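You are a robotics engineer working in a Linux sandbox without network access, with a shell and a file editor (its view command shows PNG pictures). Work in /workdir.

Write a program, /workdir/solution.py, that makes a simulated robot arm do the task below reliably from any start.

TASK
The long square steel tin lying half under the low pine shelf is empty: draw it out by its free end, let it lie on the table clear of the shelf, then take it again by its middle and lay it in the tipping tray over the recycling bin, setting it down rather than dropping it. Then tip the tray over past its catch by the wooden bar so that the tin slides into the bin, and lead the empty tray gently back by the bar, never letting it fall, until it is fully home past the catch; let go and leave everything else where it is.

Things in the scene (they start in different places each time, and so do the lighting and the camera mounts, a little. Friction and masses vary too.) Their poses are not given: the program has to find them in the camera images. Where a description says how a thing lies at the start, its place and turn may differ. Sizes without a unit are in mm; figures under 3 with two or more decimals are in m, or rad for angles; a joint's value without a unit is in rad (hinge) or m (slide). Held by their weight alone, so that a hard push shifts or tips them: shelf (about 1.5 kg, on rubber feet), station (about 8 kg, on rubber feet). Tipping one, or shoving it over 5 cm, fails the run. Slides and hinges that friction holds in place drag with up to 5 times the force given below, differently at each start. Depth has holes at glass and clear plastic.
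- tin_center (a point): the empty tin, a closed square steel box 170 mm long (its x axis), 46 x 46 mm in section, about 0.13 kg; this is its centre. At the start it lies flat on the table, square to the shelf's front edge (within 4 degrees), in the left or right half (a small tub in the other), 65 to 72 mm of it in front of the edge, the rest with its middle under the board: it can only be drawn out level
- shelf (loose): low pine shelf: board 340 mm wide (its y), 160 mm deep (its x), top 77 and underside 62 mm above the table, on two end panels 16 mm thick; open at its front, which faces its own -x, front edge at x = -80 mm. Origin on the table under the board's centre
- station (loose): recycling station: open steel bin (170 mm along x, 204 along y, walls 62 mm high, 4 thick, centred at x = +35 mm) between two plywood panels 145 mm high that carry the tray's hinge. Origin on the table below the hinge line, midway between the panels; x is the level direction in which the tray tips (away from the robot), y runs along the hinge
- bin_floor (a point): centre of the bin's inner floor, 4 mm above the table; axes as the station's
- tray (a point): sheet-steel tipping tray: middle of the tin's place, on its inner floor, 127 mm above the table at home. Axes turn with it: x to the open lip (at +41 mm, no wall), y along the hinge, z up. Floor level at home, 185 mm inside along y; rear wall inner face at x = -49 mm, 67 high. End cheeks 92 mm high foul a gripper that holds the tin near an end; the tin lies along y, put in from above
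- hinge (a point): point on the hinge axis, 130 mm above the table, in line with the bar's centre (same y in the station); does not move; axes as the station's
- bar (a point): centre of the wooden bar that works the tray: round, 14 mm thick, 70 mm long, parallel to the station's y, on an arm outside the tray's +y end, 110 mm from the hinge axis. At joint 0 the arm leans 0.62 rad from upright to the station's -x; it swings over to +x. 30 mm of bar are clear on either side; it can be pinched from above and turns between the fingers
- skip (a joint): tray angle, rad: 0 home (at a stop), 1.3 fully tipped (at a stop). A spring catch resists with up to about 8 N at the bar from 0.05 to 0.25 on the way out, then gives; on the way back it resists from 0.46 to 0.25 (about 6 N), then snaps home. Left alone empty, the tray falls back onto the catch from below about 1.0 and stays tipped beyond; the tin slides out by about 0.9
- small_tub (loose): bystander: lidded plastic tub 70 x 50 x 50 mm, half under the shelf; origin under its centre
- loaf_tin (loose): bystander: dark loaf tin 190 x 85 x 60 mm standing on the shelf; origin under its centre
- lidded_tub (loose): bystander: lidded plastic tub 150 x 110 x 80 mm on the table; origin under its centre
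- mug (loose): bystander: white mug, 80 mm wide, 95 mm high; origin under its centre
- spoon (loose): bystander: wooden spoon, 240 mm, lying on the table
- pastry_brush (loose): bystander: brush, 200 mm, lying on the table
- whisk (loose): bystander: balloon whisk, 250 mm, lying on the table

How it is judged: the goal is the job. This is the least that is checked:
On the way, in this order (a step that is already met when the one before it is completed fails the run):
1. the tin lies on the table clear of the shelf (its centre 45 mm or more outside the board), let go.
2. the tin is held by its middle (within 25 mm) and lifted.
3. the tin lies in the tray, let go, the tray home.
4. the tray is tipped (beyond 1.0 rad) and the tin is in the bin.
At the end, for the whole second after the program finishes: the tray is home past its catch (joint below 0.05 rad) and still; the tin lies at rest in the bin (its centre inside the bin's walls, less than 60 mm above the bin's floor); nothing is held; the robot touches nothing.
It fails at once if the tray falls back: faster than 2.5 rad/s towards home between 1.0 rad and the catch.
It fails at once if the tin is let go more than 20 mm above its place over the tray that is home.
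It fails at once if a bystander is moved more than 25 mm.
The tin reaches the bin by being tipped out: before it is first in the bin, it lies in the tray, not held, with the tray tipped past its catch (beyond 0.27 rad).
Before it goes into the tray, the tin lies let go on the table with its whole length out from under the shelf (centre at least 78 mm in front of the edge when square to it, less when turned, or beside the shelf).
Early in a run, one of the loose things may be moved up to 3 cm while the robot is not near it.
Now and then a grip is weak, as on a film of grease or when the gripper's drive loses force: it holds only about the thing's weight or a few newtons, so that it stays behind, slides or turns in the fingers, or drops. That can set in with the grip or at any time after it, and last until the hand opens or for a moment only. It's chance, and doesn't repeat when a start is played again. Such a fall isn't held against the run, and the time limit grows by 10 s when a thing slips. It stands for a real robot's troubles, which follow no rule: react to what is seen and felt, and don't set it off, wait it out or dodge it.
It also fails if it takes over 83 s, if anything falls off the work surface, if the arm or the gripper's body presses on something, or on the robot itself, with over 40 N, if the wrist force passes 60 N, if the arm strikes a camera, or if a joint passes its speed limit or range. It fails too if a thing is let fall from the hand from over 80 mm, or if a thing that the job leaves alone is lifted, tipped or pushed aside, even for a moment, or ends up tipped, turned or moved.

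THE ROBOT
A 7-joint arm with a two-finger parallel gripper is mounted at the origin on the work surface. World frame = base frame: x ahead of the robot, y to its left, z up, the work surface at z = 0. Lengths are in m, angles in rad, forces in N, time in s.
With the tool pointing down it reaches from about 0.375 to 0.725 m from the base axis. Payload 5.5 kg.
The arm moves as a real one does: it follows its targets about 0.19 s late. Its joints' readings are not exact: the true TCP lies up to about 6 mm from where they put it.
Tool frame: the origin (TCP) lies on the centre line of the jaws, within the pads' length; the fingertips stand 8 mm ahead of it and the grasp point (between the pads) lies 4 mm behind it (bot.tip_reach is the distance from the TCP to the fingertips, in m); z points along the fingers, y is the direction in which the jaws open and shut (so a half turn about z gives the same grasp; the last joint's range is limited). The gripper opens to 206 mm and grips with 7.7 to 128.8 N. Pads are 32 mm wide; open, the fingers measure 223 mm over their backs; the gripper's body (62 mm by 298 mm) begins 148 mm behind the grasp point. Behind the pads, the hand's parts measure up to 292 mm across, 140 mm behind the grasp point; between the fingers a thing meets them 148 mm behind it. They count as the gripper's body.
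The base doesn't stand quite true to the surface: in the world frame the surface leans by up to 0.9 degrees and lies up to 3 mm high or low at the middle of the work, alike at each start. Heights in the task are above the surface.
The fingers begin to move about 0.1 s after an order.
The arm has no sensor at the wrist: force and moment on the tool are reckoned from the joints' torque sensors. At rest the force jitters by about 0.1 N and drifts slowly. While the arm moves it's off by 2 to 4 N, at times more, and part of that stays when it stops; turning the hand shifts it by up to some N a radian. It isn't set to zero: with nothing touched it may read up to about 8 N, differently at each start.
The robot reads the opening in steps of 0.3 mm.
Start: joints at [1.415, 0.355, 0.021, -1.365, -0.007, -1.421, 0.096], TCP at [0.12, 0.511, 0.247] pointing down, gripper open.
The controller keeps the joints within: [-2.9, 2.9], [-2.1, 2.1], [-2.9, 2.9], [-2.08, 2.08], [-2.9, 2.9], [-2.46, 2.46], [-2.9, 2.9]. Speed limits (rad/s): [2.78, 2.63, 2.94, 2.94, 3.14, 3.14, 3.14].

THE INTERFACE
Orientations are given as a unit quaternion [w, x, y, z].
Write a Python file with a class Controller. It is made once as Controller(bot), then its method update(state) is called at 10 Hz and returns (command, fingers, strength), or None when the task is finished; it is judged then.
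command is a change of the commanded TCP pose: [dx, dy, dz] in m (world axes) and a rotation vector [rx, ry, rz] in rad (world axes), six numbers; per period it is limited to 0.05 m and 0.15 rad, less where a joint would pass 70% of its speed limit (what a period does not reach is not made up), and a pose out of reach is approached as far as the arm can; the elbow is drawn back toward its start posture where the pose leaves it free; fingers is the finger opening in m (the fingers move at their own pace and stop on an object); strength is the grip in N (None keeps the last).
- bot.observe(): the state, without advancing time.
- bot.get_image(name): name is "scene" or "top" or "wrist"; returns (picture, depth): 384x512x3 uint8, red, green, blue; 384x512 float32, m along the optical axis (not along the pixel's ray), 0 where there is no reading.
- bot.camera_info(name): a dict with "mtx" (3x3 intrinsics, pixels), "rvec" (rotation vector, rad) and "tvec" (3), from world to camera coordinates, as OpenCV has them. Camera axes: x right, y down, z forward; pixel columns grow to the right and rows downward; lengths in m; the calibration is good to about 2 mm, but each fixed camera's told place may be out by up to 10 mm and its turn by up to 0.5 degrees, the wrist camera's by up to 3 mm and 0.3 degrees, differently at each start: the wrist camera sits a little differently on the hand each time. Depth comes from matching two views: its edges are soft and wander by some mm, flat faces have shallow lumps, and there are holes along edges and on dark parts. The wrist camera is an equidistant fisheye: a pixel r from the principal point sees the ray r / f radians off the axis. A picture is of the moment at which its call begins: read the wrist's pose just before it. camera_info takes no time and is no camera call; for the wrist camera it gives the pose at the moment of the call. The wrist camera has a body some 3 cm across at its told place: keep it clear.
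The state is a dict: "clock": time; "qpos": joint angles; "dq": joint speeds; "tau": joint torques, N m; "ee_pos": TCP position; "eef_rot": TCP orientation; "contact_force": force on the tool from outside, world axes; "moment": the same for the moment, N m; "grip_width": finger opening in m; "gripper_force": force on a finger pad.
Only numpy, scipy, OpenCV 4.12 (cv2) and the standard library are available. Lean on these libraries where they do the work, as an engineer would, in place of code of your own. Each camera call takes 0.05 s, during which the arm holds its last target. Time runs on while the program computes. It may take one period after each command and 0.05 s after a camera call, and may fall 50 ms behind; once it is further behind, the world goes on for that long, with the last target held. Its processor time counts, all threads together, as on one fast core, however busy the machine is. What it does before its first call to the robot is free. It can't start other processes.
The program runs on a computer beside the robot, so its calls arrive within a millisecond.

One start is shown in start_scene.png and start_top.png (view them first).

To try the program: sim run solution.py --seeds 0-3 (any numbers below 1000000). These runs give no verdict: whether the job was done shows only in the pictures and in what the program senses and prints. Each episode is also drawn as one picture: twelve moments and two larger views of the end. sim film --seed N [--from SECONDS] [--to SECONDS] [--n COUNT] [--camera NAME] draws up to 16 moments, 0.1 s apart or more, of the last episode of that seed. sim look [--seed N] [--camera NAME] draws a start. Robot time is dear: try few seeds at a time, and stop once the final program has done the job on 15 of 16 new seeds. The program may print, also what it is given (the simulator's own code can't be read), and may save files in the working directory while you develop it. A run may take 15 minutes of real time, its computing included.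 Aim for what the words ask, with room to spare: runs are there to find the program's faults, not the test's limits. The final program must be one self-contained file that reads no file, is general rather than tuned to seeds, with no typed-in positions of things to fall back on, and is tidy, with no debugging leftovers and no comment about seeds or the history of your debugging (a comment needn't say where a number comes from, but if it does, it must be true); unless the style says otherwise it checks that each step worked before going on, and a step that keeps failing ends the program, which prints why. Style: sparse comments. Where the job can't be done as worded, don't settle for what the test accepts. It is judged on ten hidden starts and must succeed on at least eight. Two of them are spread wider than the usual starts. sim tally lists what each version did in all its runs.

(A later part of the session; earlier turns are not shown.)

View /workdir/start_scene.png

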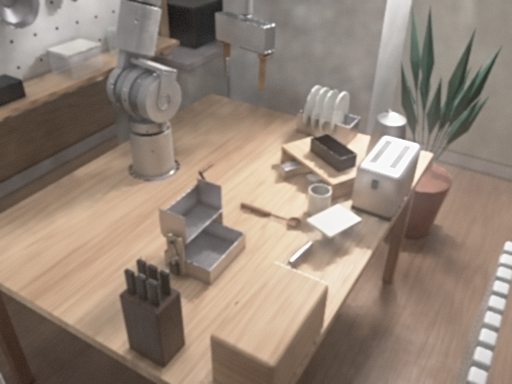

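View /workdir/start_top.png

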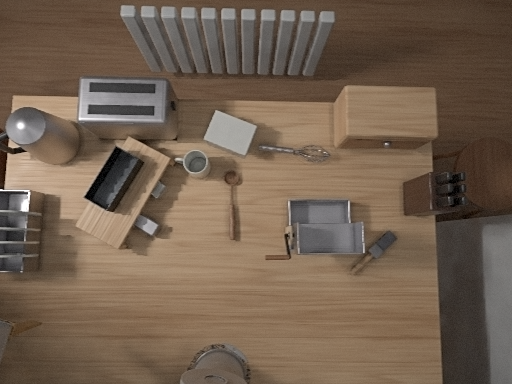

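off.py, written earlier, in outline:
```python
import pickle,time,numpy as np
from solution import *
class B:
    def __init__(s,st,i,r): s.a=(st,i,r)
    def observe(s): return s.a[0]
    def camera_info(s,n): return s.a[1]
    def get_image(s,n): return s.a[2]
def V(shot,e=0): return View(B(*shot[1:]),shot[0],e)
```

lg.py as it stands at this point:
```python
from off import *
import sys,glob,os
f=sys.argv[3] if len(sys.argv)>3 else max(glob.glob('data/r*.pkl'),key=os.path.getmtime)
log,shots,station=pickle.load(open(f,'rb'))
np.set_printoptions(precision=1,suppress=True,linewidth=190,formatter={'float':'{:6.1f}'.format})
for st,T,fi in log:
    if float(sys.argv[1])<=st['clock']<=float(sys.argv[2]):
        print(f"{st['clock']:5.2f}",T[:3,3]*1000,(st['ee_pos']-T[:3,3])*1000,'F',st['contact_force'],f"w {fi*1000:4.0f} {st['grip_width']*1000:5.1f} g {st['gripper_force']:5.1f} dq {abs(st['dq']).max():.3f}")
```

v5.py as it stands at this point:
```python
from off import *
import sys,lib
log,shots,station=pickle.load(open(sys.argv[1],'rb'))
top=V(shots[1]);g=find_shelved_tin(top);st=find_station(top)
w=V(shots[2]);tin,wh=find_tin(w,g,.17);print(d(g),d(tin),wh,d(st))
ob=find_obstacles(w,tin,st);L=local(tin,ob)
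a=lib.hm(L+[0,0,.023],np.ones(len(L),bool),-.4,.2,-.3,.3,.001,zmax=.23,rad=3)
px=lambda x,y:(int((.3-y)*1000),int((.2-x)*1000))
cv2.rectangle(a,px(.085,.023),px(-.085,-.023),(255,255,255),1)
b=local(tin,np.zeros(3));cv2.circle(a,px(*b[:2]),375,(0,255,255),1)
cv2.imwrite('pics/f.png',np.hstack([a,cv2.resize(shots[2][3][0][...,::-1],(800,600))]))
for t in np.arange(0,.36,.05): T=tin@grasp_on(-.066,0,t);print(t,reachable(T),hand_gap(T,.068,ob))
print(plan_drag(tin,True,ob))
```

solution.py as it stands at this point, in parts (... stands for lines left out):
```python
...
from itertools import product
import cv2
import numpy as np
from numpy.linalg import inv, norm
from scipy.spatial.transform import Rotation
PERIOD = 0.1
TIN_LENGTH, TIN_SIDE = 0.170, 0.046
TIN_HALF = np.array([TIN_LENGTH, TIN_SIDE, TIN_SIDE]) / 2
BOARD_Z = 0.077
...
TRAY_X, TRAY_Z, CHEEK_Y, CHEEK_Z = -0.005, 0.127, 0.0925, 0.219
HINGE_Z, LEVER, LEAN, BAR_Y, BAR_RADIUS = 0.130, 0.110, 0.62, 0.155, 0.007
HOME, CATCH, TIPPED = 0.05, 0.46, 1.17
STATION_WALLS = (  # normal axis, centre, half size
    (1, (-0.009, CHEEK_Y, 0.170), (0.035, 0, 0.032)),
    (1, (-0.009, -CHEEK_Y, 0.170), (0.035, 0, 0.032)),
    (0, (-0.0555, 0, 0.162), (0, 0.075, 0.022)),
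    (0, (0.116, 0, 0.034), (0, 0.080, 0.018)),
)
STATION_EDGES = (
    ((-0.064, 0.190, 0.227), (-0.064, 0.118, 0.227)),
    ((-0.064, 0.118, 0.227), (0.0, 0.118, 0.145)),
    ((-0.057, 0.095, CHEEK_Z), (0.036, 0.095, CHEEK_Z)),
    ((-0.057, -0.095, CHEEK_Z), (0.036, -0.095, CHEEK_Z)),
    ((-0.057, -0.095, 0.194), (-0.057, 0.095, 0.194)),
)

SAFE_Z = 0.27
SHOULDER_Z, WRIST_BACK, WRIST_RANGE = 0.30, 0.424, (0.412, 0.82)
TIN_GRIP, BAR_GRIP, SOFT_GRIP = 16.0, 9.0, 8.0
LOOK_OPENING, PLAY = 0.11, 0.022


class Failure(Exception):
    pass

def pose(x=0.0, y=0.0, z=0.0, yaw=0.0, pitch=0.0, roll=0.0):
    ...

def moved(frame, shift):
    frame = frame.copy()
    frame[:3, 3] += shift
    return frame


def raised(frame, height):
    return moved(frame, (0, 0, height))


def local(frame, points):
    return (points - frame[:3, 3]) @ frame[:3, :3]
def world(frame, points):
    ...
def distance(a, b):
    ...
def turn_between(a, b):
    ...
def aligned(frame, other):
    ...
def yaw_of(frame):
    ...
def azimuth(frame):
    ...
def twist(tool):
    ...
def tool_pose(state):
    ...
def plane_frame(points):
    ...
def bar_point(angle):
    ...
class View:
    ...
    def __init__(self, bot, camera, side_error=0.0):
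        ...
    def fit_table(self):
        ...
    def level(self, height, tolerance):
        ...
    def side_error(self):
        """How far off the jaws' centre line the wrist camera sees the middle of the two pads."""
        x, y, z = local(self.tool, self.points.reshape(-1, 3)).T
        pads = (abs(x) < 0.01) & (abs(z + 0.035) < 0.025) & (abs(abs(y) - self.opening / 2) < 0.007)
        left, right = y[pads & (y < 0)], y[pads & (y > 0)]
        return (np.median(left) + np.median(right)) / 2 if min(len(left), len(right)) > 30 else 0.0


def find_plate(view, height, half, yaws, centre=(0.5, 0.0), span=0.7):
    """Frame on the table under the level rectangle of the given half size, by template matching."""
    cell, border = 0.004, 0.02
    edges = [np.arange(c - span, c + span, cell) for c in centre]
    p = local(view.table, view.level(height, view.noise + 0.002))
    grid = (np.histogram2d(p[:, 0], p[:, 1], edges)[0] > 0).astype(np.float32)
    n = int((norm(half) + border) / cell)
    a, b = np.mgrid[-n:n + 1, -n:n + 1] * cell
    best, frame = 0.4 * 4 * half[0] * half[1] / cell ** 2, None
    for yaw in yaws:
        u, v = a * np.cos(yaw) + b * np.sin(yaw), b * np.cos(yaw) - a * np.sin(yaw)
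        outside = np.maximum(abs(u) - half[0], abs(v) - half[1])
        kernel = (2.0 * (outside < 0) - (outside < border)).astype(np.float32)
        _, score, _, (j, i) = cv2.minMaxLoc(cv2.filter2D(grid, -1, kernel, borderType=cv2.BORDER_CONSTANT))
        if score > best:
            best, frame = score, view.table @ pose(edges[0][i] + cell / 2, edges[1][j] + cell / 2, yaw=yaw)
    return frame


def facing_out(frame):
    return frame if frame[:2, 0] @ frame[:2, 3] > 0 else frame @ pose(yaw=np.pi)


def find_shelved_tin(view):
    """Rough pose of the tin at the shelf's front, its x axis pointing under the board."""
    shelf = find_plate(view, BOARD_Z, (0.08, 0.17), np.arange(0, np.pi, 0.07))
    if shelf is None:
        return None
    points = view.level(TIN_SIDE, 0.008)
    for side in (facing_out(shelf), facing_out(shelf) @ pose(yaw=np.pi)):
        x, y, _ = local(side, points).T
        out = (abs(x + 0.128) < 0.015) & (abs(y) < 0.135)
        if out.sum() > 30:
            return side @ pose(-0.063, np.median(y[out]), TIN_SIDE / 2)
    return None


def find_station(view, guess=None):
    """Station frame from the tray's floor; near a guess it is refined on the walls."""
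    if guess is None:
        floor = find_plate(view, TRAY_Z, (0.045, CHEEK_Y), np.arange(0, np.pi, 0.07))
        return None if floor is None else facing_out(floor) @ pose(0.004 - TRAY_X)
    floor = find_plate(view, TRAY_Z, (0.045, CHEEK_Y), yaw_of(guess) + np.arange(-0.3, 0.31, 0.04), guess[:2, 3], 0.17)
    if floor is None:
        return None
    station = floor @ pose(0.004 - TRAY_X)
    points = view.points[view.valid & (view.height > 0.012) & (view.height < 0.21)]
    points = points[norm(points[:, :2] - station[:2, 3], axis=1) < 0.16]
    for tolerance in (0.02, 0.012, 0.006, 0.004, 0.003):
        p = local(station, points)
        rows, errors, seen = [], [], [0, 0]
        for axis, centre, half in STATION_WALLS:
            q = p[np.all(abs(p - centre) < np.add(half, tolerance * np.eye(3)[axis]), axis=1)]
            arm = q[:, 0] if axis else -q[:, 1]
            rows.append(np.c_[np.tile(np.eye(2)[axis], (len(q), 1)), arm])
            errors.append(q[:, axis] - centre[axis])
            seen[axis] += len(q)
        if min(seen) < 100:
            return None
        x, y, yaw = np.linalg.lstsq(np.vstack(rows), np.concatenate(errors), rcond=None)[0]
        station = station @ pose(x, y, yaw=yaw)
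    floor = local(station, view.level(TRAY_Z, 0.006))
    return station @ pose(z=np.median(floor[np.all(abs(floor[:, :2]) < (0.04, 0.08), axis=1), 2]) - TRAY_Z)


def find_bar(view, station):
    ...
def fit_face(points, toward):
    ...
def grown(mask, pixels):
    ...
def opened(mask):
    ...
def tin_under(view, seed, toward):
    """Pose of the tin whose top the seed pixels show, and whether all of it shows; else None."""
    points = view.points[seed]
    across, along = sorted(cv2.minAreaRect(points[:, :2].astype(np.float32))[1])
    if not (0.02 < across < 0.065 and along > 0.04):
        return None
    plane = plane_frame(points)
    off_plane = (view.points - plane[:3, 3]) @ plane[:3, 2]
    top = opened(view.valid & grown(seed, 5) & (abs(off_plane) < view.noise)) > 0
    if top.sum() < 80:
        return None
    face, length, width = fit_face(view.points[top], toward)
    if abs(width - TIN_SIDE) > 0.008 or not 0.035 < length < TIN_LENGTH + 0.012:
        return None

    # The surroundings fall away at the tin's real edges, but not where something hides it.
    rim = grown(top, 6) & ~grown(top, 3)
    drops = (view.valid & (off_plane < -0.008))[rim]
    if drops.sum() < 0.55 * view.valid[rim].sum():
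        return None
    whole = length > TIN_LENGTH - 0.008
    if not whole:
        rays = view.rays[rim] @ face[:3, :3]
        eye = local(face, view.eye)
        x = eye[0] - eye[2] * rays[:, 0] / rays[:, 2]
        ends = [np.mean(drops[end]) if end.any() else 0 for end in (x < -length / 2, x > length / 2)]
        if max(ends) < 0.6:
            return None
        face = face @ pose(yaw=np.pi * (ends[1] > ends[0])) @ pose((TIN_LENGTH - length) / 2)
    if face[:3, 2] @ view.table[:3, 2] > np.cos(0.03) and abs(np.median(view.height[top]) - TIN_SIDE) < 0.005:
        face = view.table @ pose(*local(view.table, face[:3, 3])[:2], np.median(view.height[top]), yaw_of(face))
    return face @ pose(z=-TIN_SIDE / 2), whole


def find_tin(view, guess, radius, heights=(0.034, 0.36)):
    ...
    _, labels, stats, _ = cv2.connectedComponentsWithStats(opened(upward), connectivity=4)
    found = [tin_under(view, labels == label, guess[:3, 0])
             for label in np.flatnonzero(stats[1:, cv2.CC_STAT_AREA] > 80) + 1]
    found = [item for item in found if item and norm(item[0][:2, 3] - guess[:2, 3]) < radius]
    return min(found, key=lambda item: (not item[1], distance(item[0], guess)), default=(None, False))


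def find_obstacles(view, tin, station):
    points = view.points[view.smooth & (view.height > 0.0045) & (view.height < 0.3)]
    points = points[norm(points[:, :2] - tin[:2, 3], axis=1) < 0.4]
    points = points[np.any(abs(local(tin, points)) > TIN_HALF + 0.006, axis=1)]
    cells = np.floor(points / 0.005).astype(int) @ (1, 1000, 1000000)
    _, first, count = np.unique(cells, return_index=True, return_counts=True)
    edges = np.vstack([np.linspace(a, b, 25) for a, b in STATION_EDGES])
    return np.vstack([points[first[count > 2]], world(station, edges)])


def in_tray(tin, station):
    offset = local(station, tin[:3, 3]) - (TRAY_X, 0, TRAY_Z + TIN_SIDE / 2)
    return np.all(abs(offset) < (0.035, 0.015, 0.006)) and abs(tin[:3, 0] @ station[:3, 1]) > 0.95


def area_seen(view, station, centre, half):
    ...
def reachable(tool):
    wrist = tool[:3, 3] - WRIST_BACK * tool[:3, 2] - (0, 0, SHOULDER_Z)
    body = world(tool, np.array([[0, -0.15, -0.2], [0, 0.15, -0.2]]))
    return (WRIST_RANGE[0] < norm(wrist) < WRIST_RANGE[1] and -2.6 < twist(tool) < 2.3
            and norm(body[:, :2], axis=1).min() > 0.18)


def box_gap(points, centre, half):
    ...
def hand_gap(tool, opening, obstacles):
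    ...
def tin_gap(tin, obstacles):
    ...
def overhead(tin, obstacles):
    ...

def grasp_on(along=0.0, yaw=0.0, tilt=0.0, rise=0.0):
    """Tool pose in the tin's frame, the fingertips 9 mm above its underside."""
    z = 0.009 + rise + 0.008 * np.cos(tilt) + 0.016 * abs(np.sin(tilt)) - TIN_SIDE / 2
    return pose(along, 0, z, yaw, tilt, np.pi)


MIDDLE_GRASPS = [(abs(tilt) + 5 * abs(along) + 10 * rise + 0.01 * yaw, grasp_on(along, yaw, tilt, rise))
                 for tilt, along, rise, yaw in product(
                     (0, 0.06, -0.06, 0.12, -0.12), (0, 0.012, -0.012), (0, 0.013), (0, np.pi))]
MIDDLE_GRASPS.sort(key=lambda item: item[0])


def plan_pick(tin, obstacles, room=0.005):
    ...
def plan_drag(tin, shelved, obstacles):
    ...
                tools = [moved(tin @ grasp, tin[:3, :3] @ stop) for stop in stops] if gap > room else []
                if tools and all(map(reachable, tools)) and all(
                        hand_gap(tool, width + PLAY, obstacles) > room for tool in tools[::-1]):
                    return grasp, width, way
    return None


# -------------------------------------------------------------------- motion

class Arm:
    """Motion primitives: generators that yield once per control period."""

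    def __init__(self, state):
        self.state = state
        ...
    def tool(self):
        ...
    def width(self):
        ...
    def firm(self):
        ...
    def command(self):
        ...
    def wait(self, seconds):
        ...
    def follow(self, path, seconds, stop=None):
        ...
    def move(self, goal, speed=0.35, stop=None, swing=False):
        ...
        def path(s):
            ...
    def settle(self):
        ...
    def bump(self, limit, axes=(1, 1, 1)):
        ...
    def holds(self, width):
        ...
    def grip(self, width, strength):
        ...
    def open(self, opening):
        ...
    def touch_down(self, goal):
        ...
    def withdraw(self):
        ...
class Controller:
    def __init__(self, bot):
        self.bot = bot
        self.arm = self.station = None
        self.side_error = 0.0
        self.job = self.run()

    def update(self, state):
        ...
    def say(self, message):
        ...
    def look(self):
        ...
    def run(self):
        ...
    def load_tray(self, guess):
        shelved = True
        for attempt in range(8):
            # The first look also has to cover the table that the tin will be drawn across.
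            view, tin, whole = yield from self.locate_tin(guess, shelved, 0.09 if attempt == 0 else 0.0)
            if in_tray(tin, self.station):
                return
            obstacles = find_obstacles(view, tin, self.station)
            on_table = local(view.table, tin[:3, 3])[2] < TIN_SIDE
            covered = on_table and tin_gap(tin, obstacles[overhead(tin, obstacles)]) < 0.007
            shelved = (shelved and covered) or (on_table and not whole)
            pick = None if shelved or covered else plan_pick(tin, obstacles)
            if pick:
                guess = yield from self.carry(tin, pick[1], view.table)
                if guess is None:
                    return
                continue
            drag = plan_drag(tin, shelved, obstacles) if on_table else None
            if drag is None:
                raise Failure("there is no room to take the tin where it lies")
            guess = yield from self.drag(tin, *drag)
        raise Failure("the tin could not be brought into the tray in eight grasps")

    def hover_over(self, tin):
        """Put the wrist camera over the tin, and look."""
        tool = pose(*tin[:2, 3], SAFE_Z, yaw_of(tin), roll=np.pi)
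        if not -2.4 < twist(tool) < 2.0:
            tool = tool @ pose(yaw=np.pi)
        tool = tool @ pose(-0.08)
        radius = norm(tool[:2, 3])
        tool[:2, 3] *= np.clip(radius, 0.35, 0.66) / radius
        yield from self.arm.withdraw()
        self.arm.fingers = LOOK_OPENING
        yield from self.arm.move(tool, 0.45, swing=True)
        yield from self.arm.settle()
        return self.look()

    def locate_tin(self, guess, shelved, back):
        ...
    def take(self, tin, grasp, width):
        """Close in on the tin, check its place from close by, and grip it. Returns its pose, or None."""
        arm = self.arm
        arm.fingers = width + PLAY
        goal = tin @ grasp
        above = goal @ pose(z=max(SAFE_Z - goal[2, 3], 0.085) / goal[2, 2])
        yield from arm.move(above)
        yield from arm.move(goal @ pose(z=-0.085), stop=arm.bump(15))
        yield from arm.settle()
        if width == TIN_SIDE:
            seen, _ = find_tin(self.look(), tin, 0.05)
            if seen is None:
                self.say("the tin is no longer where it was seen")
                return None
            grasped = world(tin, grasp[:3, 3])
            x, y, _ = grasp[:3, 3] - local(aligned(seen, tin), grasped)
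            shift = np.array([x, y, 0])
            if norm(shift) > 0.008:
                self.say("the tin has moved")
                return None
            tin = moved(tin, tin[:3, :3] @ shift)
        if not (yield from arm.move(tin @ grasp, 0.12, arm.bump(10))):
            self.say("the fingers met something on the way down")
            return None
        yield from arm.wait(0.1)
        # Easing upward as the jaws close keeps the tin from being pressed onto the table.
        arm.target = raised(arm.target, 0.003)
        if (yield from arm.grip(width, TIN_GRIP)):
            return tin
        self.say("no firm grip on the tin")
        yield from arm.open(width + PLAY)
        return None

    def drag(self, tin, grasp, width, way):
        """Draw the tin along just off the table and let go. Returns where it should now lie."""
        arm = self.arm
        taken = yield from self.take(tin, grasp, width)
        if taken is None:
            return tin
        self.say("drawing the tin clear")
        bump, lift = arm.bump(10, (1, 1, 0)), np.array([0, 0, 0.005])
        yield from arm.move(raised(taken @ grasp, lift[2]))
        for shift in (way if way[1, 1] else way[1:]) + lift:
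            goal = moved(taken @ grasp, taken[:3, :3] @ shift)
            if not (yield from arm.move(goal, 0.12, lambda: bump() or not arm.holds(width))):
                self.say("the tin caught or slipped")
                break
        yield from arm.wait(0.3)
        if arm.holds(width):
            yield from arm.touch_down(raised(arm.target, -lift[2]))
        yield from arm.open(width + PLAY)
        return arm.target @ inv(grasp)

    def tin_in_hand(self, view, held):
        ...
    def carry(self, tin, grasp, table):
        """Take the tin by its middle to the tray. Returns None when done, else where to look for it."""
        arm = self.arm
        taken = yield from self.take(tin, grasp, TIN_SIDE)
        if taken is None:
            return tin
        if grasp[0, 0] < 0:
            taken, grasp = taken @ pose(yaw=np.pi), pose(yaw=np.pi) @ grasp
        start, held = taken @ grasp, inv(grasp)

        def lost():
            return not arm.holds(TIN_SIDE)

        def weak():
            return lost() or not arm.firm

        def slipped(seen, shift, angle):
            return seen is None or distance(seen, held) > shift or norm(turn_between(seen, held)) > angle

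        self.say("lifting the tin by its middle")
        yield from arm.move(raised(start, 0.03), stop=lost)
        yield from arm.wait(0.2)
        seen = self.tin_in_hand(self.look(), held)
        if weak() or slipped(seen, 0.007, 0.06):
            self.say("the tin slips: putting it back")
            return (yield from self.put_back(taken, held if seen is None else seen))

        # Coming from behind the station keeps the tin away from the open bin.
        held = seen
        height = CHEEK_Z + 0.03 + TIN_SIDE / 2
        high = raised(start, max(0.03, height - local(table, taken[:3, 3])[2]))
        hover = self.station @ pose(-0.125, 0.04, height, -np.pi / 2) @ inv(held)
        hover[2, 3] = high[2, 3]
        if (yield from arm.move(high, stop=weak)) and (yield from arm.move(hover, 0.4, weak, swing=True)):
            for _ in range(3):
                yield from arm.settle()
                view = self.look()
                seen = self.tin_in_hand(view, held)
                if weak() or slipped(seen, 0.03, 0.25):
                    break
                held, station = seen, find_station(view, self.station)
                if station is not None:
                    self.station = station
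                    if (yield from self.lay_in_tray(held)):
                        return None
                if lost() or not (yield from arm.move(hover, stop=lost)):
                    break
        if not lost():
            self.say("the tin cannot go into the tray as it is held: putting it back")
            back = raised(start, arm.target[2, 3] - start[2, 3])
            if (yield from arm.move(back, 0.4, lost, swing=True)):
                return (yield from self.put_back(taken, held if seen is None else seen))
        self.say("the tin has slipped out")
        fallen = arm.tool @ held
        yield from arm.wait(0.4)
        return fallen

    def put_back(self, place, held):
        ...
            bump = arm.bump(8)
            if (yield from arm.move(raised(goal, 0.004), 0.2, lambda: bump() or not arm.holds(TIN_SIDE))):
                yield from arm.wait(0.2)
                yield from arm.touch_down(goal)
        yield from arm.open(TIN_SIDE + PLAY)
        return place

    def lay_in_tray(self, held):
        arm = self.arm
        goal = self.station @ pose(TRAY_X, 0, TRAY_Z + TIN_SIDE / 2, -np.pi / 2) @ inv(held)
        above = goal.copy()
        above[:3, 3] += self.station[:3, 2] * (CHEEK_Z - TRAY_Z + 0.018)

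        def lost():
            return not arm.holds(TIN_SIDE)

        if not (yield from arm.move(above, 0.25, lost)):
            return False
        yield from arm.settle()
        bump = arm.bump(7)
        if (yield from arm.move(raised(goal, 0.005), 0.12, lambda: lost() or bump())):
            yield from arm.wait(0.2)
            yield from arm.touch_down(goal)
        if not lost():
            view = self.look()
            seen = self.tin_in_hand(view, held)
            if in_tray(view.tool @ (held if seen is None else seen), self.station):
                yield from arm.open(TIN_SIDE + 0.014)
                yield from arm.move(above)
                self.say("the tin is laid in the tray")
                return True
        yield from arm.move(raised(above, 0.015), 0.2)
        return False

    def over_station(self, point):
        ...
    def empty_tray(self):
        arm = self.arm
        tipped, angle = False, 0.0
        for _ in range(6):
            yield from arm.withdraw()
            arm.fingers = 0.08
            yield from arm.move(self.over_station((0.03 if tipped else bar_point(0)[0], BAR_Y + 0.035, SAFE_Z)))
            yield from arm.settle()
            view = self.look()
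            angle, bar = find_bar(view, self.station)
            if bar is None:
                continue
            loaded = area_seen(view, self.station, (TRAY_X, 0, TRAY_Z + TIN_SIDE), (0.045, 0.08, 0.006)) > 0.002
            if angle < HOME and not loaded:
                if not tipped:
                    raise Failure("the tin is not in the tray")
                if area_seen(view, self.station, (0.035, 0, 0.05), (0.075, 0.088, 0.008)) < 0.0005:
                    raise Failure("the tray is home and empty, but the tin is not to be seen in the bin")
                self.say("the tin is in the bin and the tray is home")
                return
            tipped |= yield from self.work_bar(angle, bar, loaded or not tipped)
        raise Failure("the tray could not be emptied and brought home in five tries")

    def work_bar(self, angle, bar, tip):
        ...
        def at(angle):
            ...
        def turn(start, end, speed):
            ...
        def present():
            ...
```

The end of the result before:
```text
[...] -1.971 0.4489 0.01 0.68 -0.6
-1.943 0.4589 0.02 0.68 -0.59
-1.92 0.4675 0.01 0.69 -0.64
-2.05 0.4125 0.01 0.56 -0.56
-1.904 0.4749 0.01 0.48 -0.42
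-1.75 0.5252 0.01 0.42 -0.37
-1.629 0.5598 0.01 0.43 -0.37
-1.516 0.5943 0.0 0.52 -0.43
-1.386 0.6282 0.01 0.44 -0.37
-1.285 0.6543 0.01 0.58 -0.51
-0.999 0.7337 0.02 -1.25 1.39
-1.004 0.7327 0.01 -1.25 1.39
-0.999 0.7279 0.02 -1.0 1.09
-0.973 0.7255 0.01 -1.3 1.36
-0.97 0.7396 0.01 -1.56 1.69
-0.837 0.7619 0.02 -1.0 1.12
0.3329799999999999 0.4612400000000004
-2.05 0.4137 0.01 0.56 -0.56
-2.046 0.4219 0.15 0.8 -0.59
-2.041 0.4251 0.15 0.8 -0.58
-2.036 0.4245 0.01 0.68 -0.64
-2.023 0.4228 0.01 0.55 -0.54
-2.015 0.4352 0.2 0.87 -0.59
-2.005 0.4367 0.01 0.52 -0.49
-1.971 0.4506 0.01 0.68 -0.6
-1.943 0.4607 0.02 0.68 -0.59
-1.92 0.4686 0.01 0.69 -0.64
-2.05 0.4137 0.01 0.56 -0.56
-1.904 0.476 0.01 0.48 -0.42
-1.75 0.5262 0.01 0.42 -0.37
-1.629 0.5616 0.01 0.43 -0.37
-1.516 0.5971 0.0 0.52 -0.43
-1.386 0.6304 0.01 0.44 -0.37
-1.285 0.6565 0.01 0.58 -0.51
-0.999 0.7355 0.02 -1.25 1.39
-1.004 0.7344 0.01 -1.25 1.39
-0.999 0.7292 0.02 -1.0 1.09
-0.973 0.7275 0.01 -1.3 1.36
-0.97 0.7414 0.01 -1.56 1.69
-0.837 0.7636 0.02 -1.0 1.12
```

```bash
cd /workdir; python3 - <<'E'
s=open('solution.py').read()
def rep(a,b,n=1):
    global s
    assert s.count(a)==n,(a,s.count(a)); s=s.replace(a,b)
rep("0.30, 0.424, (0.412, 0.82)","0.333, 0.461, (0.42, 0.815)")
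rep("-2.6 < twist(tool) < 2.3","abs(twist(tool)) < 2.55")
rep("if not -2.4 < twist(tool) < 2.0:","if abs(twist(tool)) > 2.2:")
rep('''        x = eye[0] - eye[2] * rays[:, 0] / rays[:, 2]
        ends = [np.mean(drops[end]) if end.any() else 0 for end in (x < -length / 2, x > length / 2)]
''','''        x, y, _ = (eye - eye[2] * rays / rays[:, 2:]).T
        ends = [drops[(sign * x > 0) & (abs(y) < 0.015)] for sign in (-1, 1)]
        ends = [end.mean() if len(end) > 10 else 0 for end in ends]
''')
rep('''        tipped, angle = False, 0.0
        for _ in range(6):''','''        tipped = touched = False
        for _ in range(6):''')
rep('''            loaded = area_seen''','''            if not touched and angle < 0.15:
                # The tray is still at its stop, so the bar tells exactly where the hinge is.
                self.station = self.station @ pose(*(bar - bar_point(0.0)))
                angle, bar = 0.0, bar_point(0.0)
            touched = True
            loaded = area_seen''')
rep('''        hover = self.station @ pose(-0.125, 0.04, height, -np.pi / 2) @ inv(held)
''','''        side = next((side for side in (-1, 1) if reachable(
            self.station @ pose(0.015, 0, height, side * np.pi / 2) @ inv(held))), -1)
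        hover = self.station @ pose(-0.125, -0.04 * side, height, side * np.pi / 2) @ inv(held)
''')
rep("self.lay_in_tray(held))","self.lay_in_tray(held, side))")
rep("def lay_in_tray(self, held):","def lay_in_tray(self, held, side):")
rep("TRAY_Z + TIN_SIDE / 2, -np.pi / 2) @ inv(held)","TRAY_Z + TIN_SIDE / 2, side * np.pi / 2) @ inv(held)")
open('solution.py','w').write(s)
E
cat solution.py dev.py > test.py; sim run test.py --seeds 0-0;  sim run test.py --seeds 5-7
cat > mv.py <<'E'
from off import *
import glob
for f in sorted(glob.glob('data/r*.pkl')):
    log,shots,station=pickle.load(open(f,'rb'))
    top=V(shots[1]);g=find_shelved_tin(top);st=find_station(top);w=V(shots[2]);t,_=find_tin(w,g,.17,(.034,.06))
    print(f,'tin',(d(t)-d(g))[:4],'station',(d(station)-d(st))[:4], d(station)[:4],norm(station[:2,3]).round(3))
E
python3 mv.py
```

```text
seed 0: ran (41.86 s, 0.51 s of it while the program computed)
  peaks (forces smoothed over 0.04 s; joint_speed as a share of its limit): {'wrist_N': 17.49, 'joint_speed': 0.29}
  printed:
      7.2 s  drawing the tin clear
     16.7 s  lifting the tin by its middle
     27.9 s  the tin is laid in the tray
     31.5 s  tipping the tray
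     34.9 s  leading the tray home
     40.5 s  the tin is in the bin and the tray is home
    /workdir/data/r1578117_11150.pkl
seed 0 drawn, picture: /workdir/pics/film_17_0.png
1 run
seed 5: ran (42.11 s, 0.46 s of it while the program computed)
  peaks (forces smoothed over 0.04 s; joint_speed as a share of its limit): {'wrist_N': 23.71, 'joint_speed': 0.28}
  printed:
      7.6 s  drawing the tin clear
     17.1 s  lifting the tin by its middle
     27.6 s  the tin is laid in the tray
     31.8 s  tipping the tray
     35.2 s  leading the tray home
     40.8 s  the tin is in the bin and the tray is home
    /workdir/data/r1581774_12103.pkl
seed 6: ran (41.42 s, 0.57 s of it while the program computed)
  peaks (forces smoothed over 0.04 s; joint_speed as a share of its limit): {'wrist_N': 21.47, 'joint_speed': 0.29}
  printed:
      7.7 s  drawing the tin clear
     16.6 s  lifting the tin by its middle
     27.3 s  the tin is laid in the tray
     31.0 s  tipping the tray
     34.4 s  leading the tray home
     40.1 s  the tin is in the bin and the tray is home
    /workdir/data/r1581790_12104.pkl
seed 7: ran (5.23 s, 0.68 s of it while the program computed)
  peaks (forces smoothed over 0.04 s; joint_speed as a share of its limit): {'wrist_N': 2.28, 'joint_speed': 0.27}
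  printed:
    Stopped: there is no room to take the tin where it lies.
    /workdir/data/r1581778_12105.pkl
seed 5 drawn, picture: /workdir/pics/film_20_5.png
seed 6 drawn, picture: /workdir/pics/film_20_6.png
seed 7 drawn, picture: /workdir/pics/film_20_7.png
3 run
data/r1544524_4661.pkl tin [0.0135 0.0014 0.0065 0.0181] station [ 0.  0. -0.  0.] [ 0.5468 -0.2518 -0.0073 -0.2016] 0.602
data/r1554312_6004.pkl tin [ 0.0133 -0.0004  0.0065 -0.0003] station [ 0.0235 -0.0108  0.0079  0.0422] [ 0.5704 -0.2626  0.0006 -0.1594] 0.628
data/r1563546_7013.pkl tin [-0.009  -0.0025  0.0014  0.1   ] station [ 0.  0. -0.  0.] [ 0.587  -0.178   0.0012  0.    ] 0.613
data/r1563547_7018.pkl tin [0.0052 0.0035 0.0024 0.0015] station [ 0.0171  0.001   0.0001 -0.0306] [ 0.5761 -0.3404  0.004   0.0394] 0.669
data/r1563555_7016.pkl tin [ 0.0175 -0.0158  0.0039 -0.0873] station [ 0.0317 -0.0233  0.0095  0.0325] [ 0.5467 -0.2526  0.0029  0.1025] 0.602
data/r1563555_7020.pkl tin [-0.0014 -0.0066 -0.0067 -0.0148] station [ 0.0038  0.0086 -0.0062 -0.0142] [ 0.5146 -0.2915  0.0005  0.1958] 0.591
data/r1578117_11150.pkl tin [-0.0082 -0.0027  0.0014  0.0816] station [ 0.0034 -0.0217  0.0041  0.0036] [ 0.5904 -0.1997  0.0053  0.0036] 0.623
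data/r1581774_12103.pkl tin [ 0.0113  0.0011  0.002  -0.0198] station [-0.0223  0.018   0.0046 -0.0047] [ 0.4287 -0.3953  0.0023  0.0653] 0.583
data/r1581778_12105.pkl tin [ 0.011   0.0008  0.0033 -0.0285] station [0. 0. 0. 0.] [ 0.523  -0.15   -0.0033  0.    ] 0.544
data/r1581790_12104.pkl tin [ 0.0169  0.0036  0.0006 -0.0707] station [ 0.0327  0.0049 -0.0012  0.0115] [ 0.6237 -0.3211  0.0049  0.0115] 0.702
```

```bash
cd /workdir; sed -i 's/find_tin(w,g,.17)/find_tin(w,g,.17,(.034,.06))/' v5.py; python3 v5.py data/r1581778_12105.pkl
```

View /workdir/pics/f.png

```text
[ 0.5926  0.2671  0.0179  0.98    0.002  -0.006 ] [ 0.6036  0.2679  0.0212  0.9515  0.0034 -0.0123] False [ 0.523  -0.15   -0.0033  0.     -0.0039 -0.005 ]
0.0 True 0.026452825312062958
0.05 True 0.023423407041249657
0.1 True 0.020372092817948585
0.15000000000000002 True 0.01730265202676748
0.2 True 0.014218371910172091
0.25 True 0.011122093163173703
0.30000000000000004 True 0.008016251476505157
0.35000000000000003 True 0.004902924438418187
None
```

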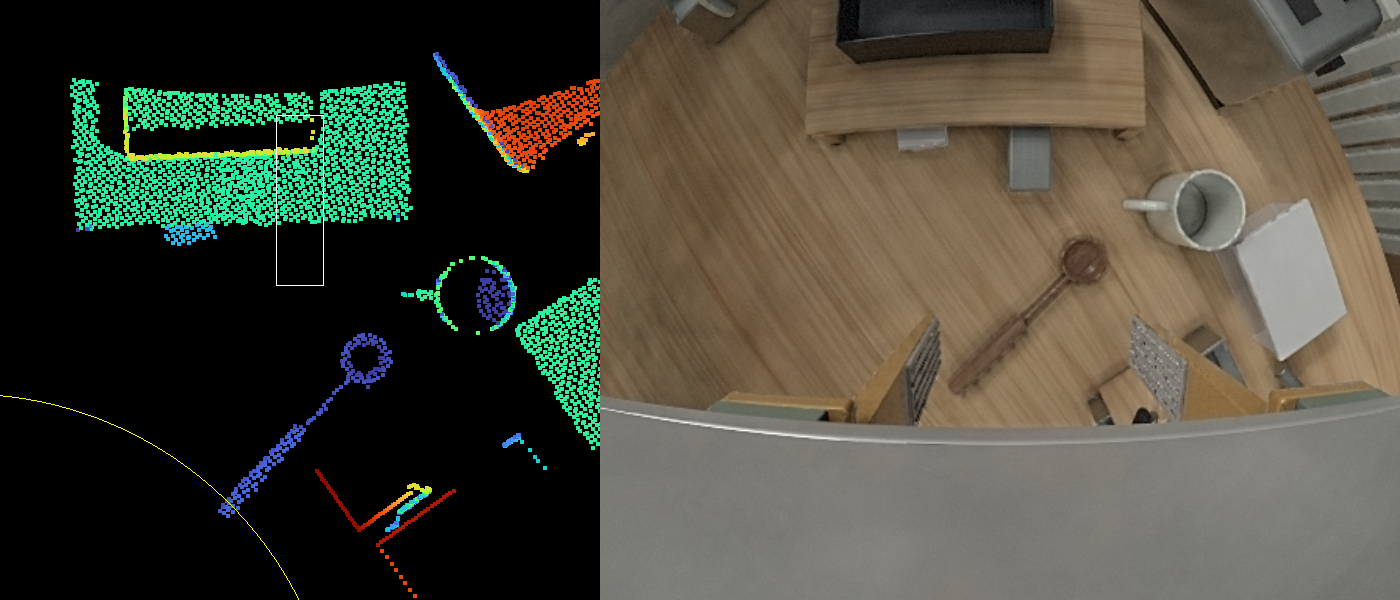

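```bash
cd /workdir; python3 - <<'E'
s=open('solution.py').read()
def rep(a,b,n=1):
    global s
    assert s.count(a)==n,(a,s.count(a)); s=s.replace(a,b)

i=s.index("def find_plate(");j=s.index("def facing_out")
s=s[:i]+'''def find_plate(view, height, half, guess=None, share=0.5):
    """Frame on the table under a level rectangle, of which `share` must show, by template matching."""
    cell, border = 0.004, 0.02
    if guess is None:
        centre, spans, yaws = (0.45, 0.0), (0.42, 0.72), np.arange(0, np.pi, 0.06)
    else:
        centre, spans, yaws = guess[:2, 3], (0.18, 0.18), yaw_of(guess) + np.arange(-0.3, 0.31, 0.03)
    edges = [np.arange(c - span, c + span, cell) for c, span in zip(centre, spans)]
    p = local(view.table, view.level(height, view.noise + 0.002))
    grid = (np.histogram2d(p[:, 0], p[:, 1], edges)[0] > 0).astype(np.float32)
    n = int((norm(half) + border) / cell)
    a, b = np.mgrid[-n:n + 1, -n:n + 1] * cell
    best, frame = share * 4 * half[0] * half[1] / cell ** 2, None
    for yaw in yaws:
        u, v = a * np.cos(yaw) + b * np.sin(yaw), b * np.cos(yaw) - a * np.sin(yaw)
        outside = np.maximum(abs(u) - half[0], abs(v) - half[1])
        kernel = (2.0 * (outside < 0) - (outside < border)).astype(np.float32)
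        _, score, _, (j, i) = cv2.minMaxLoc(cv2.filter2D(grid, -1, kernel, borderType=cv2.BORDER_CONSTANT))
        if score > best:
            best, frame = score, view.table @ pose(edges[0][i] + cell / 2, edges[1][j] + cell / 2, yaw=yaw)
    return frame


'''+s[j:]
rep("(0.08, 0.17), np.arange(0, np.pi, 0.07))","(0.08, 0.17))")
i=s.index("def find_station(");j=s.index("    points = view.points[view.valid & (view.height > 0.012)")
s=s[:i]+'''def find_station(view, guess=None, share=0.5):
    """Rough station frame, from the tray's floor."""
    floor = find_plate(view, TRAY_Z, (0.045, CHEEK_Y), guess, share)
    if floor is None:
        return None
    return (facing_out(floor) if guess is None else floor) @ pose(0.004 - TRAY_X)


def measure_station(view, guess):
    """Station frame fitted to the walls of tray and bin."""
    station = find_station(view, guess, 0.4)
    if station is None:
        return None
'''+s[j:]
rep("find_station(view, self.station)\n                if station is not None:\n                    self.station = station","measure_station(view, self.station)\n                if station is not None:\n                    self.station, self.station_error = station, 0.0")

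i=s.index("def find_obstacles(");j=s.index("def in_tray")
s=s[:i]+'''def end_panels(view, tin):
    """Points that stand for the end panels hidden under a board that lies over the tin."""
    labels = cv2.connectedComponents(opened(view.valid & (abs(view.height - BOARD_Z) < 0.005)))[1]
    p = local(tin, view.points[labels > 0])
    labels = labels[labels > 0]
    over = np.all(abs(p[:, :2]) < TIN_HALF[:2], axis=1)
    if over.sum() < 30:
        return np.empty((0, 3))
    board = p[labels == np.bincount(labels[over]).argmax()]
    low, high = np.percentile(board[:, 1], (0.2, 99.8))
    return world(tin, board[(board[:, 1] < low + 0.022) | (board[:, 1] > high - 0.022)] * (1, 1, 0))


def find_obstacles(view, tin, station, station_error):
    """All that stands around the tin, with the station's thin edges filled in from its pose."""
    points = view.points[view.smooth & (view.height > 0.0045) & (view.height < 0.3)]
    points = points[norm(points[:, :2] - tin[:2, 3], axis=1) < 0.4]
    points = points[np.any(abs(local(tin, points)) > TIN_HALF + 0.006, axis=1)]
    points = np.vstack([points, end_panels(view, tin)])
    cells = np.floor(points / 0.005).astype(int) @ (1, 1000, 1000000)
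    _, first, count = np.unique(cells, return_index=True, return_counts=True)
    edges = np.vstack([np.linspace(a, b, 15) + station_error * np.array([x, y, 0])
                       for a, b in STATION_EDGES for x, y in product((-1, 1), repeat=2)])
    return np.vstack([points[first[count > 2]], world(station, edges)])


'''+s[j:]

i=s.index("MIDDLE_GRASPS = ");j=s.index("# -------------------------------------------------------------------- motion")
s=s[:i]+'''MIDDLE_GRASPS = sorted(
    ((abs(tilt) + 5 * abs(along) + 10 * rise + 0.01 * yaw, grasp_on(along, yaw, tilt, rise))
     for tilt, along, rise, yaw in product(
         (0, 0.06, -0.06, 0.12, -0.12, 0.2, -0.2), (0, 0.012, -0.012), (0, 0.013), (0, np.pi))),
    key=lambda item: item[0])


def tray_heading(station, grasp, spare):
    """Which way round the tin, so held, can be brought over the tray with reach to spare; else None."""
    for yaw in (-np.pi / 2, np.pi / 2):
        if reachable(station @ pose(TRAY_X + spare, 0, CROSSING_Z, yaw) @ grasp):
            return yaw
    return None


def middle_grasps(tin, obstacles, room=0.005):
    return (grasp for _, grasp in MIDDLE_GRASPS
            if reachable(tin @ grasp) and hand_gap(tin @ grasp, TIN_SIDE + PLAY, obstacles) > room)


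def plan_pick(tin, obstacles, station):
    """The plainest grasp on the tin's middle, if possible one that reaches the tray easily; else None."""
    first = None
    for grasp in middle_grasps(tin, obstacles):
        if tray_heading(station, camera_first(grasp), 0.025) is not None:
            return grasp
        first = grasp if first is None else first
    return first


def drag_grasps(shelved):
    """Ways to hold the tin for dragging, as grasp and width held, the plainest first."""
    end = TIN_LENGTH / 2 - 0.019
    if shelved:
        holds = [(along, 0, TIN_SIDE, cost) for along, cost in ((-end, 0), (-end - 0.01, 0.4))]
        tilts = 0.05 * np.arange(-2, 9)
    else:
        holds = [(along, yaw, TIN_SIDE, 0) for along in (0, -end, end) for yaw in (0, np.pi)]
        holds += [(0, yaw, TIN_LENGTH, 0.1) for yaw in (-np.pi / 2, np.pi / 2)]
        tilts = 0.1 * np.arange(-6, 7)
    options = [(cost + abs(tilt) + 25 * rise, grasp_on(along, yaw, tilt, rise), width)
               for (along, yaw, width, cost), tilt, rise in product(holds, tilts, (0, 0.012))]
    return [option[1:] for option in sorted(options, key=lambda option: option[0])]


def drag_ways(tin, shelved, obstacles):
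    """Ways for the tin (a knee and an end, in its frame) to where it could be lifted, the best first."""
    if shelved:
        ways = product(np.arange(-0.156, -0.005, 0.006), 0.015 * np.arange(-5, 6), (0.7, 0.05))
    else:
        ways = product(0.025 * np.arange(-7, 8), 0.025 * np.arange(-7, 8), (0.05,))
    p, high = local(tin, obstacles)[:, :2], overhead(tin, obstacles)
    above, beside = p[high], p[~high]
    least = min(0.005, box_gap(beside, 0, TIN_HALF[:2]))
    scored = []
    for x, y, knee in ways:
        head_room = box_gap(above, (x, y), TIN_HALF[:2])
        if head_room < 0.011:
            continue
        way = np.array([(knee * x, 0, 0), (x, y, 0)])
        side_room = min(box_gap(beside, stop[:2], TIN_HALF[:2]) for stop in stops_along(way))
        if side_room < least:
            continue
        goal = shifted(tin, way[1])
        cost = next((cost for cost, grasp in MIDDLE_GRASPS[:30] if reachable(goal @ grasp)), None)
        if cost is not None:
            effort = 0.04 * abs(x) + (0.07 - 0.03 * knee) * abs(y) + 0.06 * cost
            scored.append((effort - min(head_room, 0.022) - min(side_room, 0.022), way))
    return [way for _, way in sorted(scored, key=lambda item: item[0])]


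def stops_along(way):
    legs = ((np.zeros(3), way[0]), way)
    return np.vstack([np.linspace(a, b, 2 + int(norm(b - a) / 0.022))[1:] for a, b in legs])


def plan_drag(tin, shelved, obstacles):
    """Grasp, width held and way to a place where the tin can be picked up by its middle; else None."""
    grasps = [(grasp, width, hand_gap(tin @ grasp, width + PLAY, obstacles))
              for grasp, width in drag_grasps(shelved) if reachable(tin @ grasp)]
    ways = drag_ways(tin, shelved, obstacles)
    for room in (0.010, 0.006, 0.003):
        usable = [(grasp, width) for grasp, width, gap in grasps if gap > room]
        for way in ways[:120] if usable else []:
            goal = shifted(tin, way[1])
            for grasp, width in usable:
                if not reachable(goal @ grasp) or hand_gap(goal @ grasp, width + PLAY, obstacles) < room:
                    continue
                tools = [shifted(tin, stop) @ grasp for stop in stops_along(way)]
                if all(reachable(tool) and hand_gap(tool, width, obstacles) > room for tool in tools):
                    if next(middle_grasps(goal, obstacles, room + 0.004), None) is None:
                        break
                    return grasp, width, way
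    return None


'''+s[j:]
rep('''def raised(''','''def shifted(frame, shift):
    return moved(frame, frame[:3, :3] @ shift)


def raised(''')
rep('''MIDDLE_GRASPS = sorted(''','''def camera_first(grasp):
    """The same grasp in the tin's frame whose x axis points to the camera's side of the hand."""
    return grasp if grasp[0, 0] > 0 else pose(yaw=np.pi) @ grasp


MIDDLE_GRASPS = sorted(''')
rep("tin = moved(tin, tin[:3, :3] @ shift)","tin = shifted(tin, shift)")
rep("goal = moved(taken @ grasp, taken[:3, :3] @ shift)","goal = shifted(taken, shift) @ grasp")
rep("(way if way[1, 1] else way[1:]) + lift","(way if way[1, 1] and abs(way[0, 0]) > 0.01 else way[1:]) + lift")
rep('''        if grasp[0, 0] < 0:
            taken, grasp = taken @ pose(yaw=np.pi), pose(yaw=np.pi) @ grasp
        start, held = taken @ grasp, inv(grasp)
''','''        start, held = taken @ grasp, inv(camera_first(grasp))
''')
rep('''        height = CHEEK_Z + 0.03 + TIN_SIDE / 2
''','''        height = CROSSING_Z + 0.012
''')
rep('''        side = next((side for side in (-1, 1) if reachable(
            self.station @ pose(0.015, 0, height, side * np.pi / 2) @ inv(held))), -1)
        hover = self.station @ pose(-0.125, -0.04 * side, height, side * np.pi / 2) @ inv(held)
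''','''        heading = tray_heading(self.station, inv(held), 0.025) or tray_heading(self.station, inv(held), 0) or -np.pi / 2
        hover = self.station @ pose(-0.125, 0, height, heading) @ pose(-0.04) @ inv(held)
''')
rep("self.lay_in_tray(held, side))","self.lay_in_tray(held, heading))")
rep("def lay_in_tray(self, held, side):","def lay_in_tray(self, held, heading):")
rep('''TRAY_Z + TIN_SIDE / 2, side * np.pi / 2) @ inv(held)
        above = goal.copy()
        above[:3, 3] += self.station[:3, 2] * (CHEEK_Z - TRAY_Z + 0.018)
''','''TRAY_Z + TIN_SIDE / 2, heading) @ inv(held)
        above = self.station @ pose(TRAY_X, 0, CROSSING_Z, heading) @ inv(held)
''')
rep("SAFE_Z = 0.27\n","SAFE_Z = 0.27\nCROSSING_Z = CHEEK_Z + 0.017 + TIN_SIDE / 2\n")
rep('''            obstacles = find_obstacles(view, tin, self.station)
''','''            if self.station_error:
                station = find_station(View(self.bot, "top"), self.station, 0.7)
                self.station = self.station if station is None else station
            obstacles = find_obstacles(view, tin, self.station, self.station_error)
''')
rep('''plan_pick(tin, obstacles)
            if pick:
                guess = yield from self.carry(tin, pick[1], view.table)''','''plan_pick(tin, obstacles, self.station)
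            if pick is not None:
                guess = yield from self.carry(tin, pick, view.table)''')
rep("        self.side_error = 0.0\n","        self.side_error, self.station_error = 0.0, 0.015\n")
open('solution.py','w').write(s)
E
cat > pl.py <<'E'
from off import *
import glob,sys
for f in sorted(glob.glob('data/r*.pkl'))[int(sys.argv[1]):]:
    log,shots,station=pickle.load(open(f,'rb'))
    t0=time.process_time();top=V(shots[1]);g=find_shelved_tin(top);st=find_station(top);t1=time.process_time();w=V(shots[2]);t,_=find_tin(w,g,.17,(.034,.06))
    s2=find_station(top,st,.7)
    ob=find_obstacles(w,t,st,.015);t2=time.process_time();p=plan_drag(t,True,ob);t3=time.process_time()
    print(f,s2 is not None,len(end_panels(w,t)),p and (d(p[0])[[0,2,4]],p[2][:,:2].ravel()),np.round([t1-t0,t2-t1,t3-t2],2))
E
OMP_NUM_THREADS=1 OPENBLAS_NUM_THREADS=1 python3 pl.py 0
```

```text
data/r1544524_4661.pkl True 2078 (array([-0.066 , -0.0052,  0.05  ]), array([-0.0924,  0.    , -0.132 ,  0.    ])) [0.67 0.13 0.16]
data/r1554312_6004.pkl True 2065 (array([-0.066 , -0.0052,  0.05  ]), array([-0.0924,  0.    , -0.132 ,  0.    ])) [0.64 0.11 0.16]
data/r1563546_7013.pkl True 1926 (array([-0.066 , -0.0044,  0.1   ]), array([-0.0924,  0.    , -0.132 ,  0.    ])) [0.54 0.11 0.19]
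data/r1563547_7018.pkl True 2082 (array([-0.066, -0.006,  0.   ]), array([-0.0882,  0.    , -0.126 ,  0.    ])) [0.57 0.11 0.15]
data/r1563555_7016.pkl True 1986 (array([-0.066, -0.003,  0.2  ]), array([-0.0924,  0.    , -0.132 , -0.075 ])) [0.54 0.1  0.18]
data/r1563555_7020.pkl True 2181 (array([-0.066 , -0.0037,  0.15  ]), array([-0.0882,  0.    , -0.126 ,  0.    ])) [0.58 0.12 0.18]
data/r1578117_11150.pkl True 2018 (array([-0.066 , -0.0044,  0.1   ]), array([-0.0882,  0.    , -0.126 ,  0.    ])) [0.57 0.09 0.17]
data/r1581774_12103.pkl True 2039 (array([-0.066 , -0.0044,  0.1   ]), array([-0.0882,  0.    , -0.126 ,  0.    ])) [0.54 0.09 0.14]
data/r1581778_12105.pkl True 2108 (array([-0.066,  0.006,  0.   ]), array([-0.0924,  0.    , -0.132 ,  0.045 ])) [0.59 0.11 0.16]
data/r1581790_12104.pkl True 1907 (array([-0.066, -0.006,  0.   ]), array([-0.0924,  0.    , -0.132 ,  0.    ])) [0.53 0.1  0.13]
```

```bash
cd /workdir; cat > fault.py <<'E'

_D=Controller
class Controller(_D):
    t0=None
    def say(s,m):
        super().say(m)
        if s.t0 is None and FAULT[0] in m: s.t0=s.arm.state['clock']
    def update(s,st):
        r=super().update(st)
        if r and s.t0 is not None and 0<=st['clock']-s.t0-FAULT[1]<FAULT[2] and r[1]==0: r=(r[0],FAULT[3],r[2])
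        return r
E
cat > ft.sh <<'E'
(cat solution.py dev.py; echo "FAULT=$2"; cat fault.py) > test_f$1.py; sim run test_f$1.py --seeds $1-$1
E
cat solution.py dev.py > test.py; sim run test.py --seeds 7-7; bash ft.sh 8 "('lifting',3.3,0.4,0.06)"; bash ft.sh 9 "('drawing',1.1,1.2,0.0485)"
```

```text
seed 7: ran (42.2 s, 0.45 s of it while the program computed)
  peaks (forces smoothed over 0.04 s; joint_speed as a share of its limit): {'wrist_N': 25.1, 'joint_speed': 0.3}
  printed:
      7.6 s  drawing the tin clear
     16.9 s  lifting the tin by its middle
     27.7 s  the tin is laid in the tray
     31.9 s  tipping the tray
     35.2 s  leading the tray home
     40.9 s  the tin is in the bin and the tray is home
    /workdir/data/r1598183_14898.pkl
seed 7 drawn, picture: /workdir/pics/film_21_7.png
1 run
seed 8: ran (55.34 s, 2.24 s of it while the program computed)
  peaks (forces smoothed over 0.04 s; joint_speed as a share of its limit): {'wrist_N': 24.99, 'joint_speed': 0.46}
  printed:
      9.9 s  drawing the tin clear
     19.8 s  lifting the tin by its middle
     23.4 s  the tin has slipped out
     31.7 s  lifting the tin by its middle
     40.7 s  the tin is laid in the tray
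     45.0 s  tipping the tray
     48.4 s  leading the tray home
     54.0 s  the tin is in the bin and the tray is home
    /workdir/data/r1602644_15932.pkl
seed 8 drawn, picture: /workdir/pics/film_22_8.png
1 run
seed 9: ran (49.73 s, 0.53 s of it while the program computed)
  peaks (forces smoothed over 0.04 s; joint_speed as a share of its limit): {'wrist_N': 23.82, 'joint_speed': 0.34}
  printed:
      7.2 s  drawing the tin clear
      8.3 s  the tin caught or slipped
     15.2 s  drawing the tin clear
     24.9 s  lifting the tin by its middle
     35.6 s  the tin is laid in the tray
     39.3 s  tipping the tray
     42.7 s  leading the tray home
     48.4 s  the tin is in the bin and the tray is home
    /workdir/data/r1608038_17726.pkl
seed 9 drawn, picture: /workdir/pics/film_23_9.png
1 run
```

View /workdir/pics/film_22_8.png

```bash
cd /workdir; sim film --seed 7 --from 6.5 --to 18 --n 12 --camera wrist; sim tally; python3 v5.py data/r1602644_15932.pkl 2>&1 | tail -3; OMP_NUM_THREADS=1 OPENBLAS_NUM_THREADS=1 python3 pl.py -3
```

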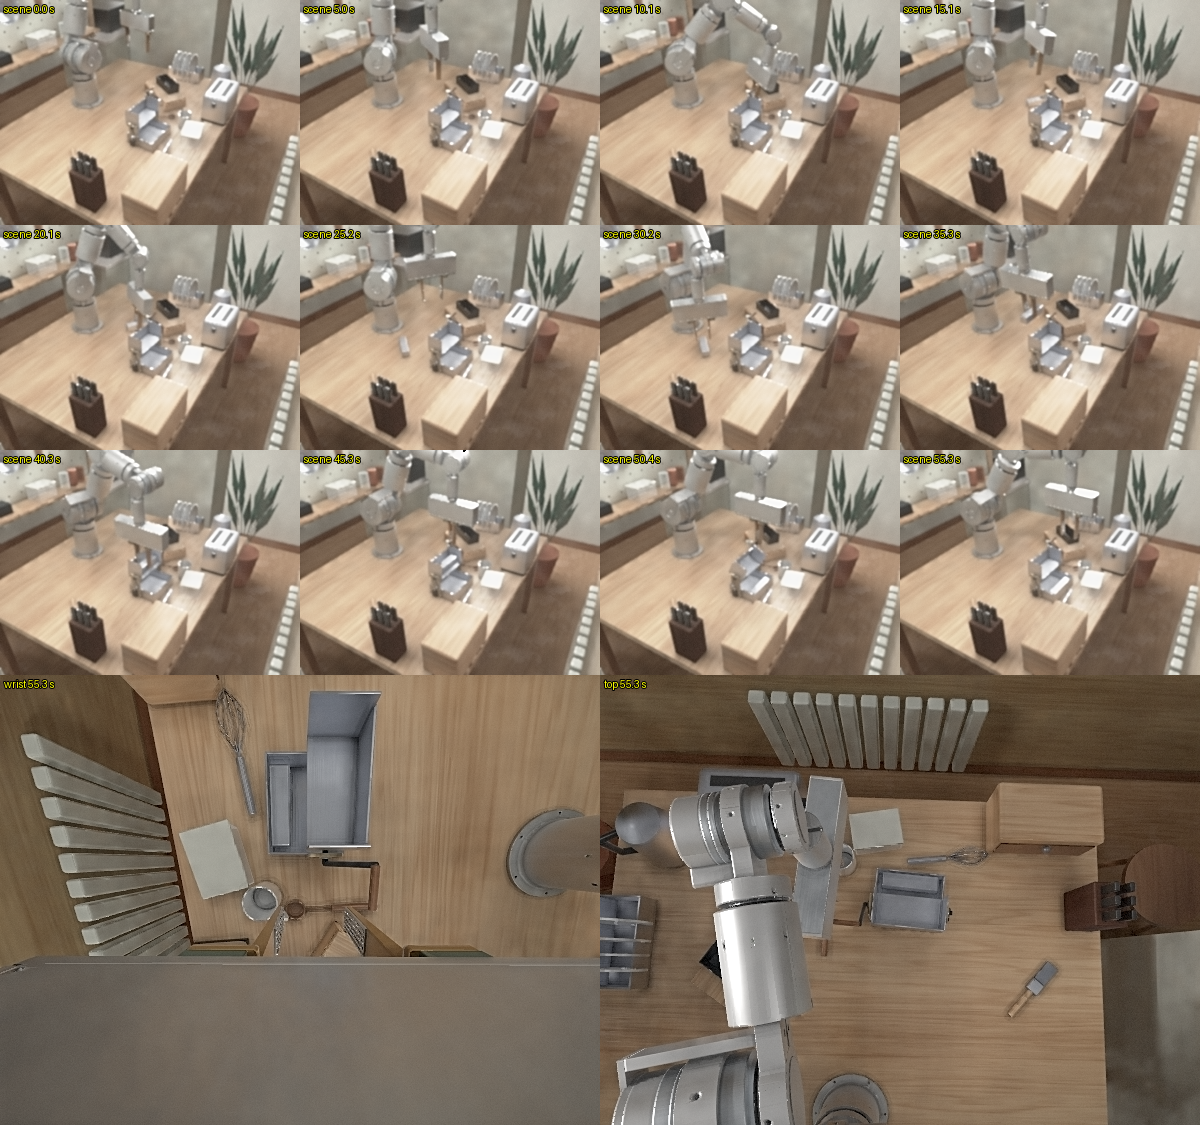

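```text
picture: /workdir/pics/part_0_7.png
version 1, probe.py: 8 runs, on seeds 0-7; peak wrist force 0 N, highest fall 0 mm, largest shift of a thing to be left alone 0 mm
version 2, probe2.py: 2 runs, on seeds 4-5; peak wrist force 3 N, highest fall 0 mm, largest shift of a thing to be left alone 0 mm
version 3, test.py: 1 runs, on seeds 4; peak wrist force 50 N, highest fall 0 mm, largest shift of a thing to be left alone 0 mm
version 4, test.py: 1 runs, on seeds 4; peak wrist force 31 N, highest fall 52 mm, largest shift of a thing to be left alone 0 mm
version 5, test.py: 4 runs, on seeds 0-3; peak wrist force 24 N, highest fall 63 mm, largest shift of a thing to be left alone 0 mm
version 6, test.py: 4 runs, on seeds 0,5-7; peak wrist force 24 N, highest fall 61 mm, largest shift of a thing to be left alone 0 mm
version 7, test.py: 1 runs, on seeds 7; peak wrist force 25 N, highest fall 47 mm, largest shift of a thing to be left alone 0 mm
version 8, test_f8.py: 1 runs, on seeds 8; peak wrist force 25 N, highest fall 176 mm, largest shift of a thing to be left alone 96 mm
version 9, test_f9.py: 1 runs, on seeds 9; peak wrist force 24 N, highest fall 62 mm, largest shift of a thing to be left alone 0 mm
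The program as it stands hasn't run.
  File "/workdir/v5.py", line 6, in <module>
    ob=find_obstacles(w,tin,st);L=local(tin,ob)
TypeError: find_obstacles() missing 1 required positional argument: 'station_error'
data/r1598183_14898.pkl True 2149 (array([-0.066, -0.006,  0.   ]), array([-0.0063,  0.    , -0.126 ,  0.045 ])) [0.47 0.09 0.13]
data/r1602644_15932.pkl True 2066 (array([-0.066, -0.001,  0.35 ]), array([-0.0066,  0.    , -0.132 ,  0.075 ])) [0.45 0.08 3.66]
data/r1608038_17726.pkl True 2452 (array([-0.066 , -0.0023,  0.25  ]), array([-0.0924,  0.    , -0.132 , -0.03  ])) [0.44 0.08 0.14]
```

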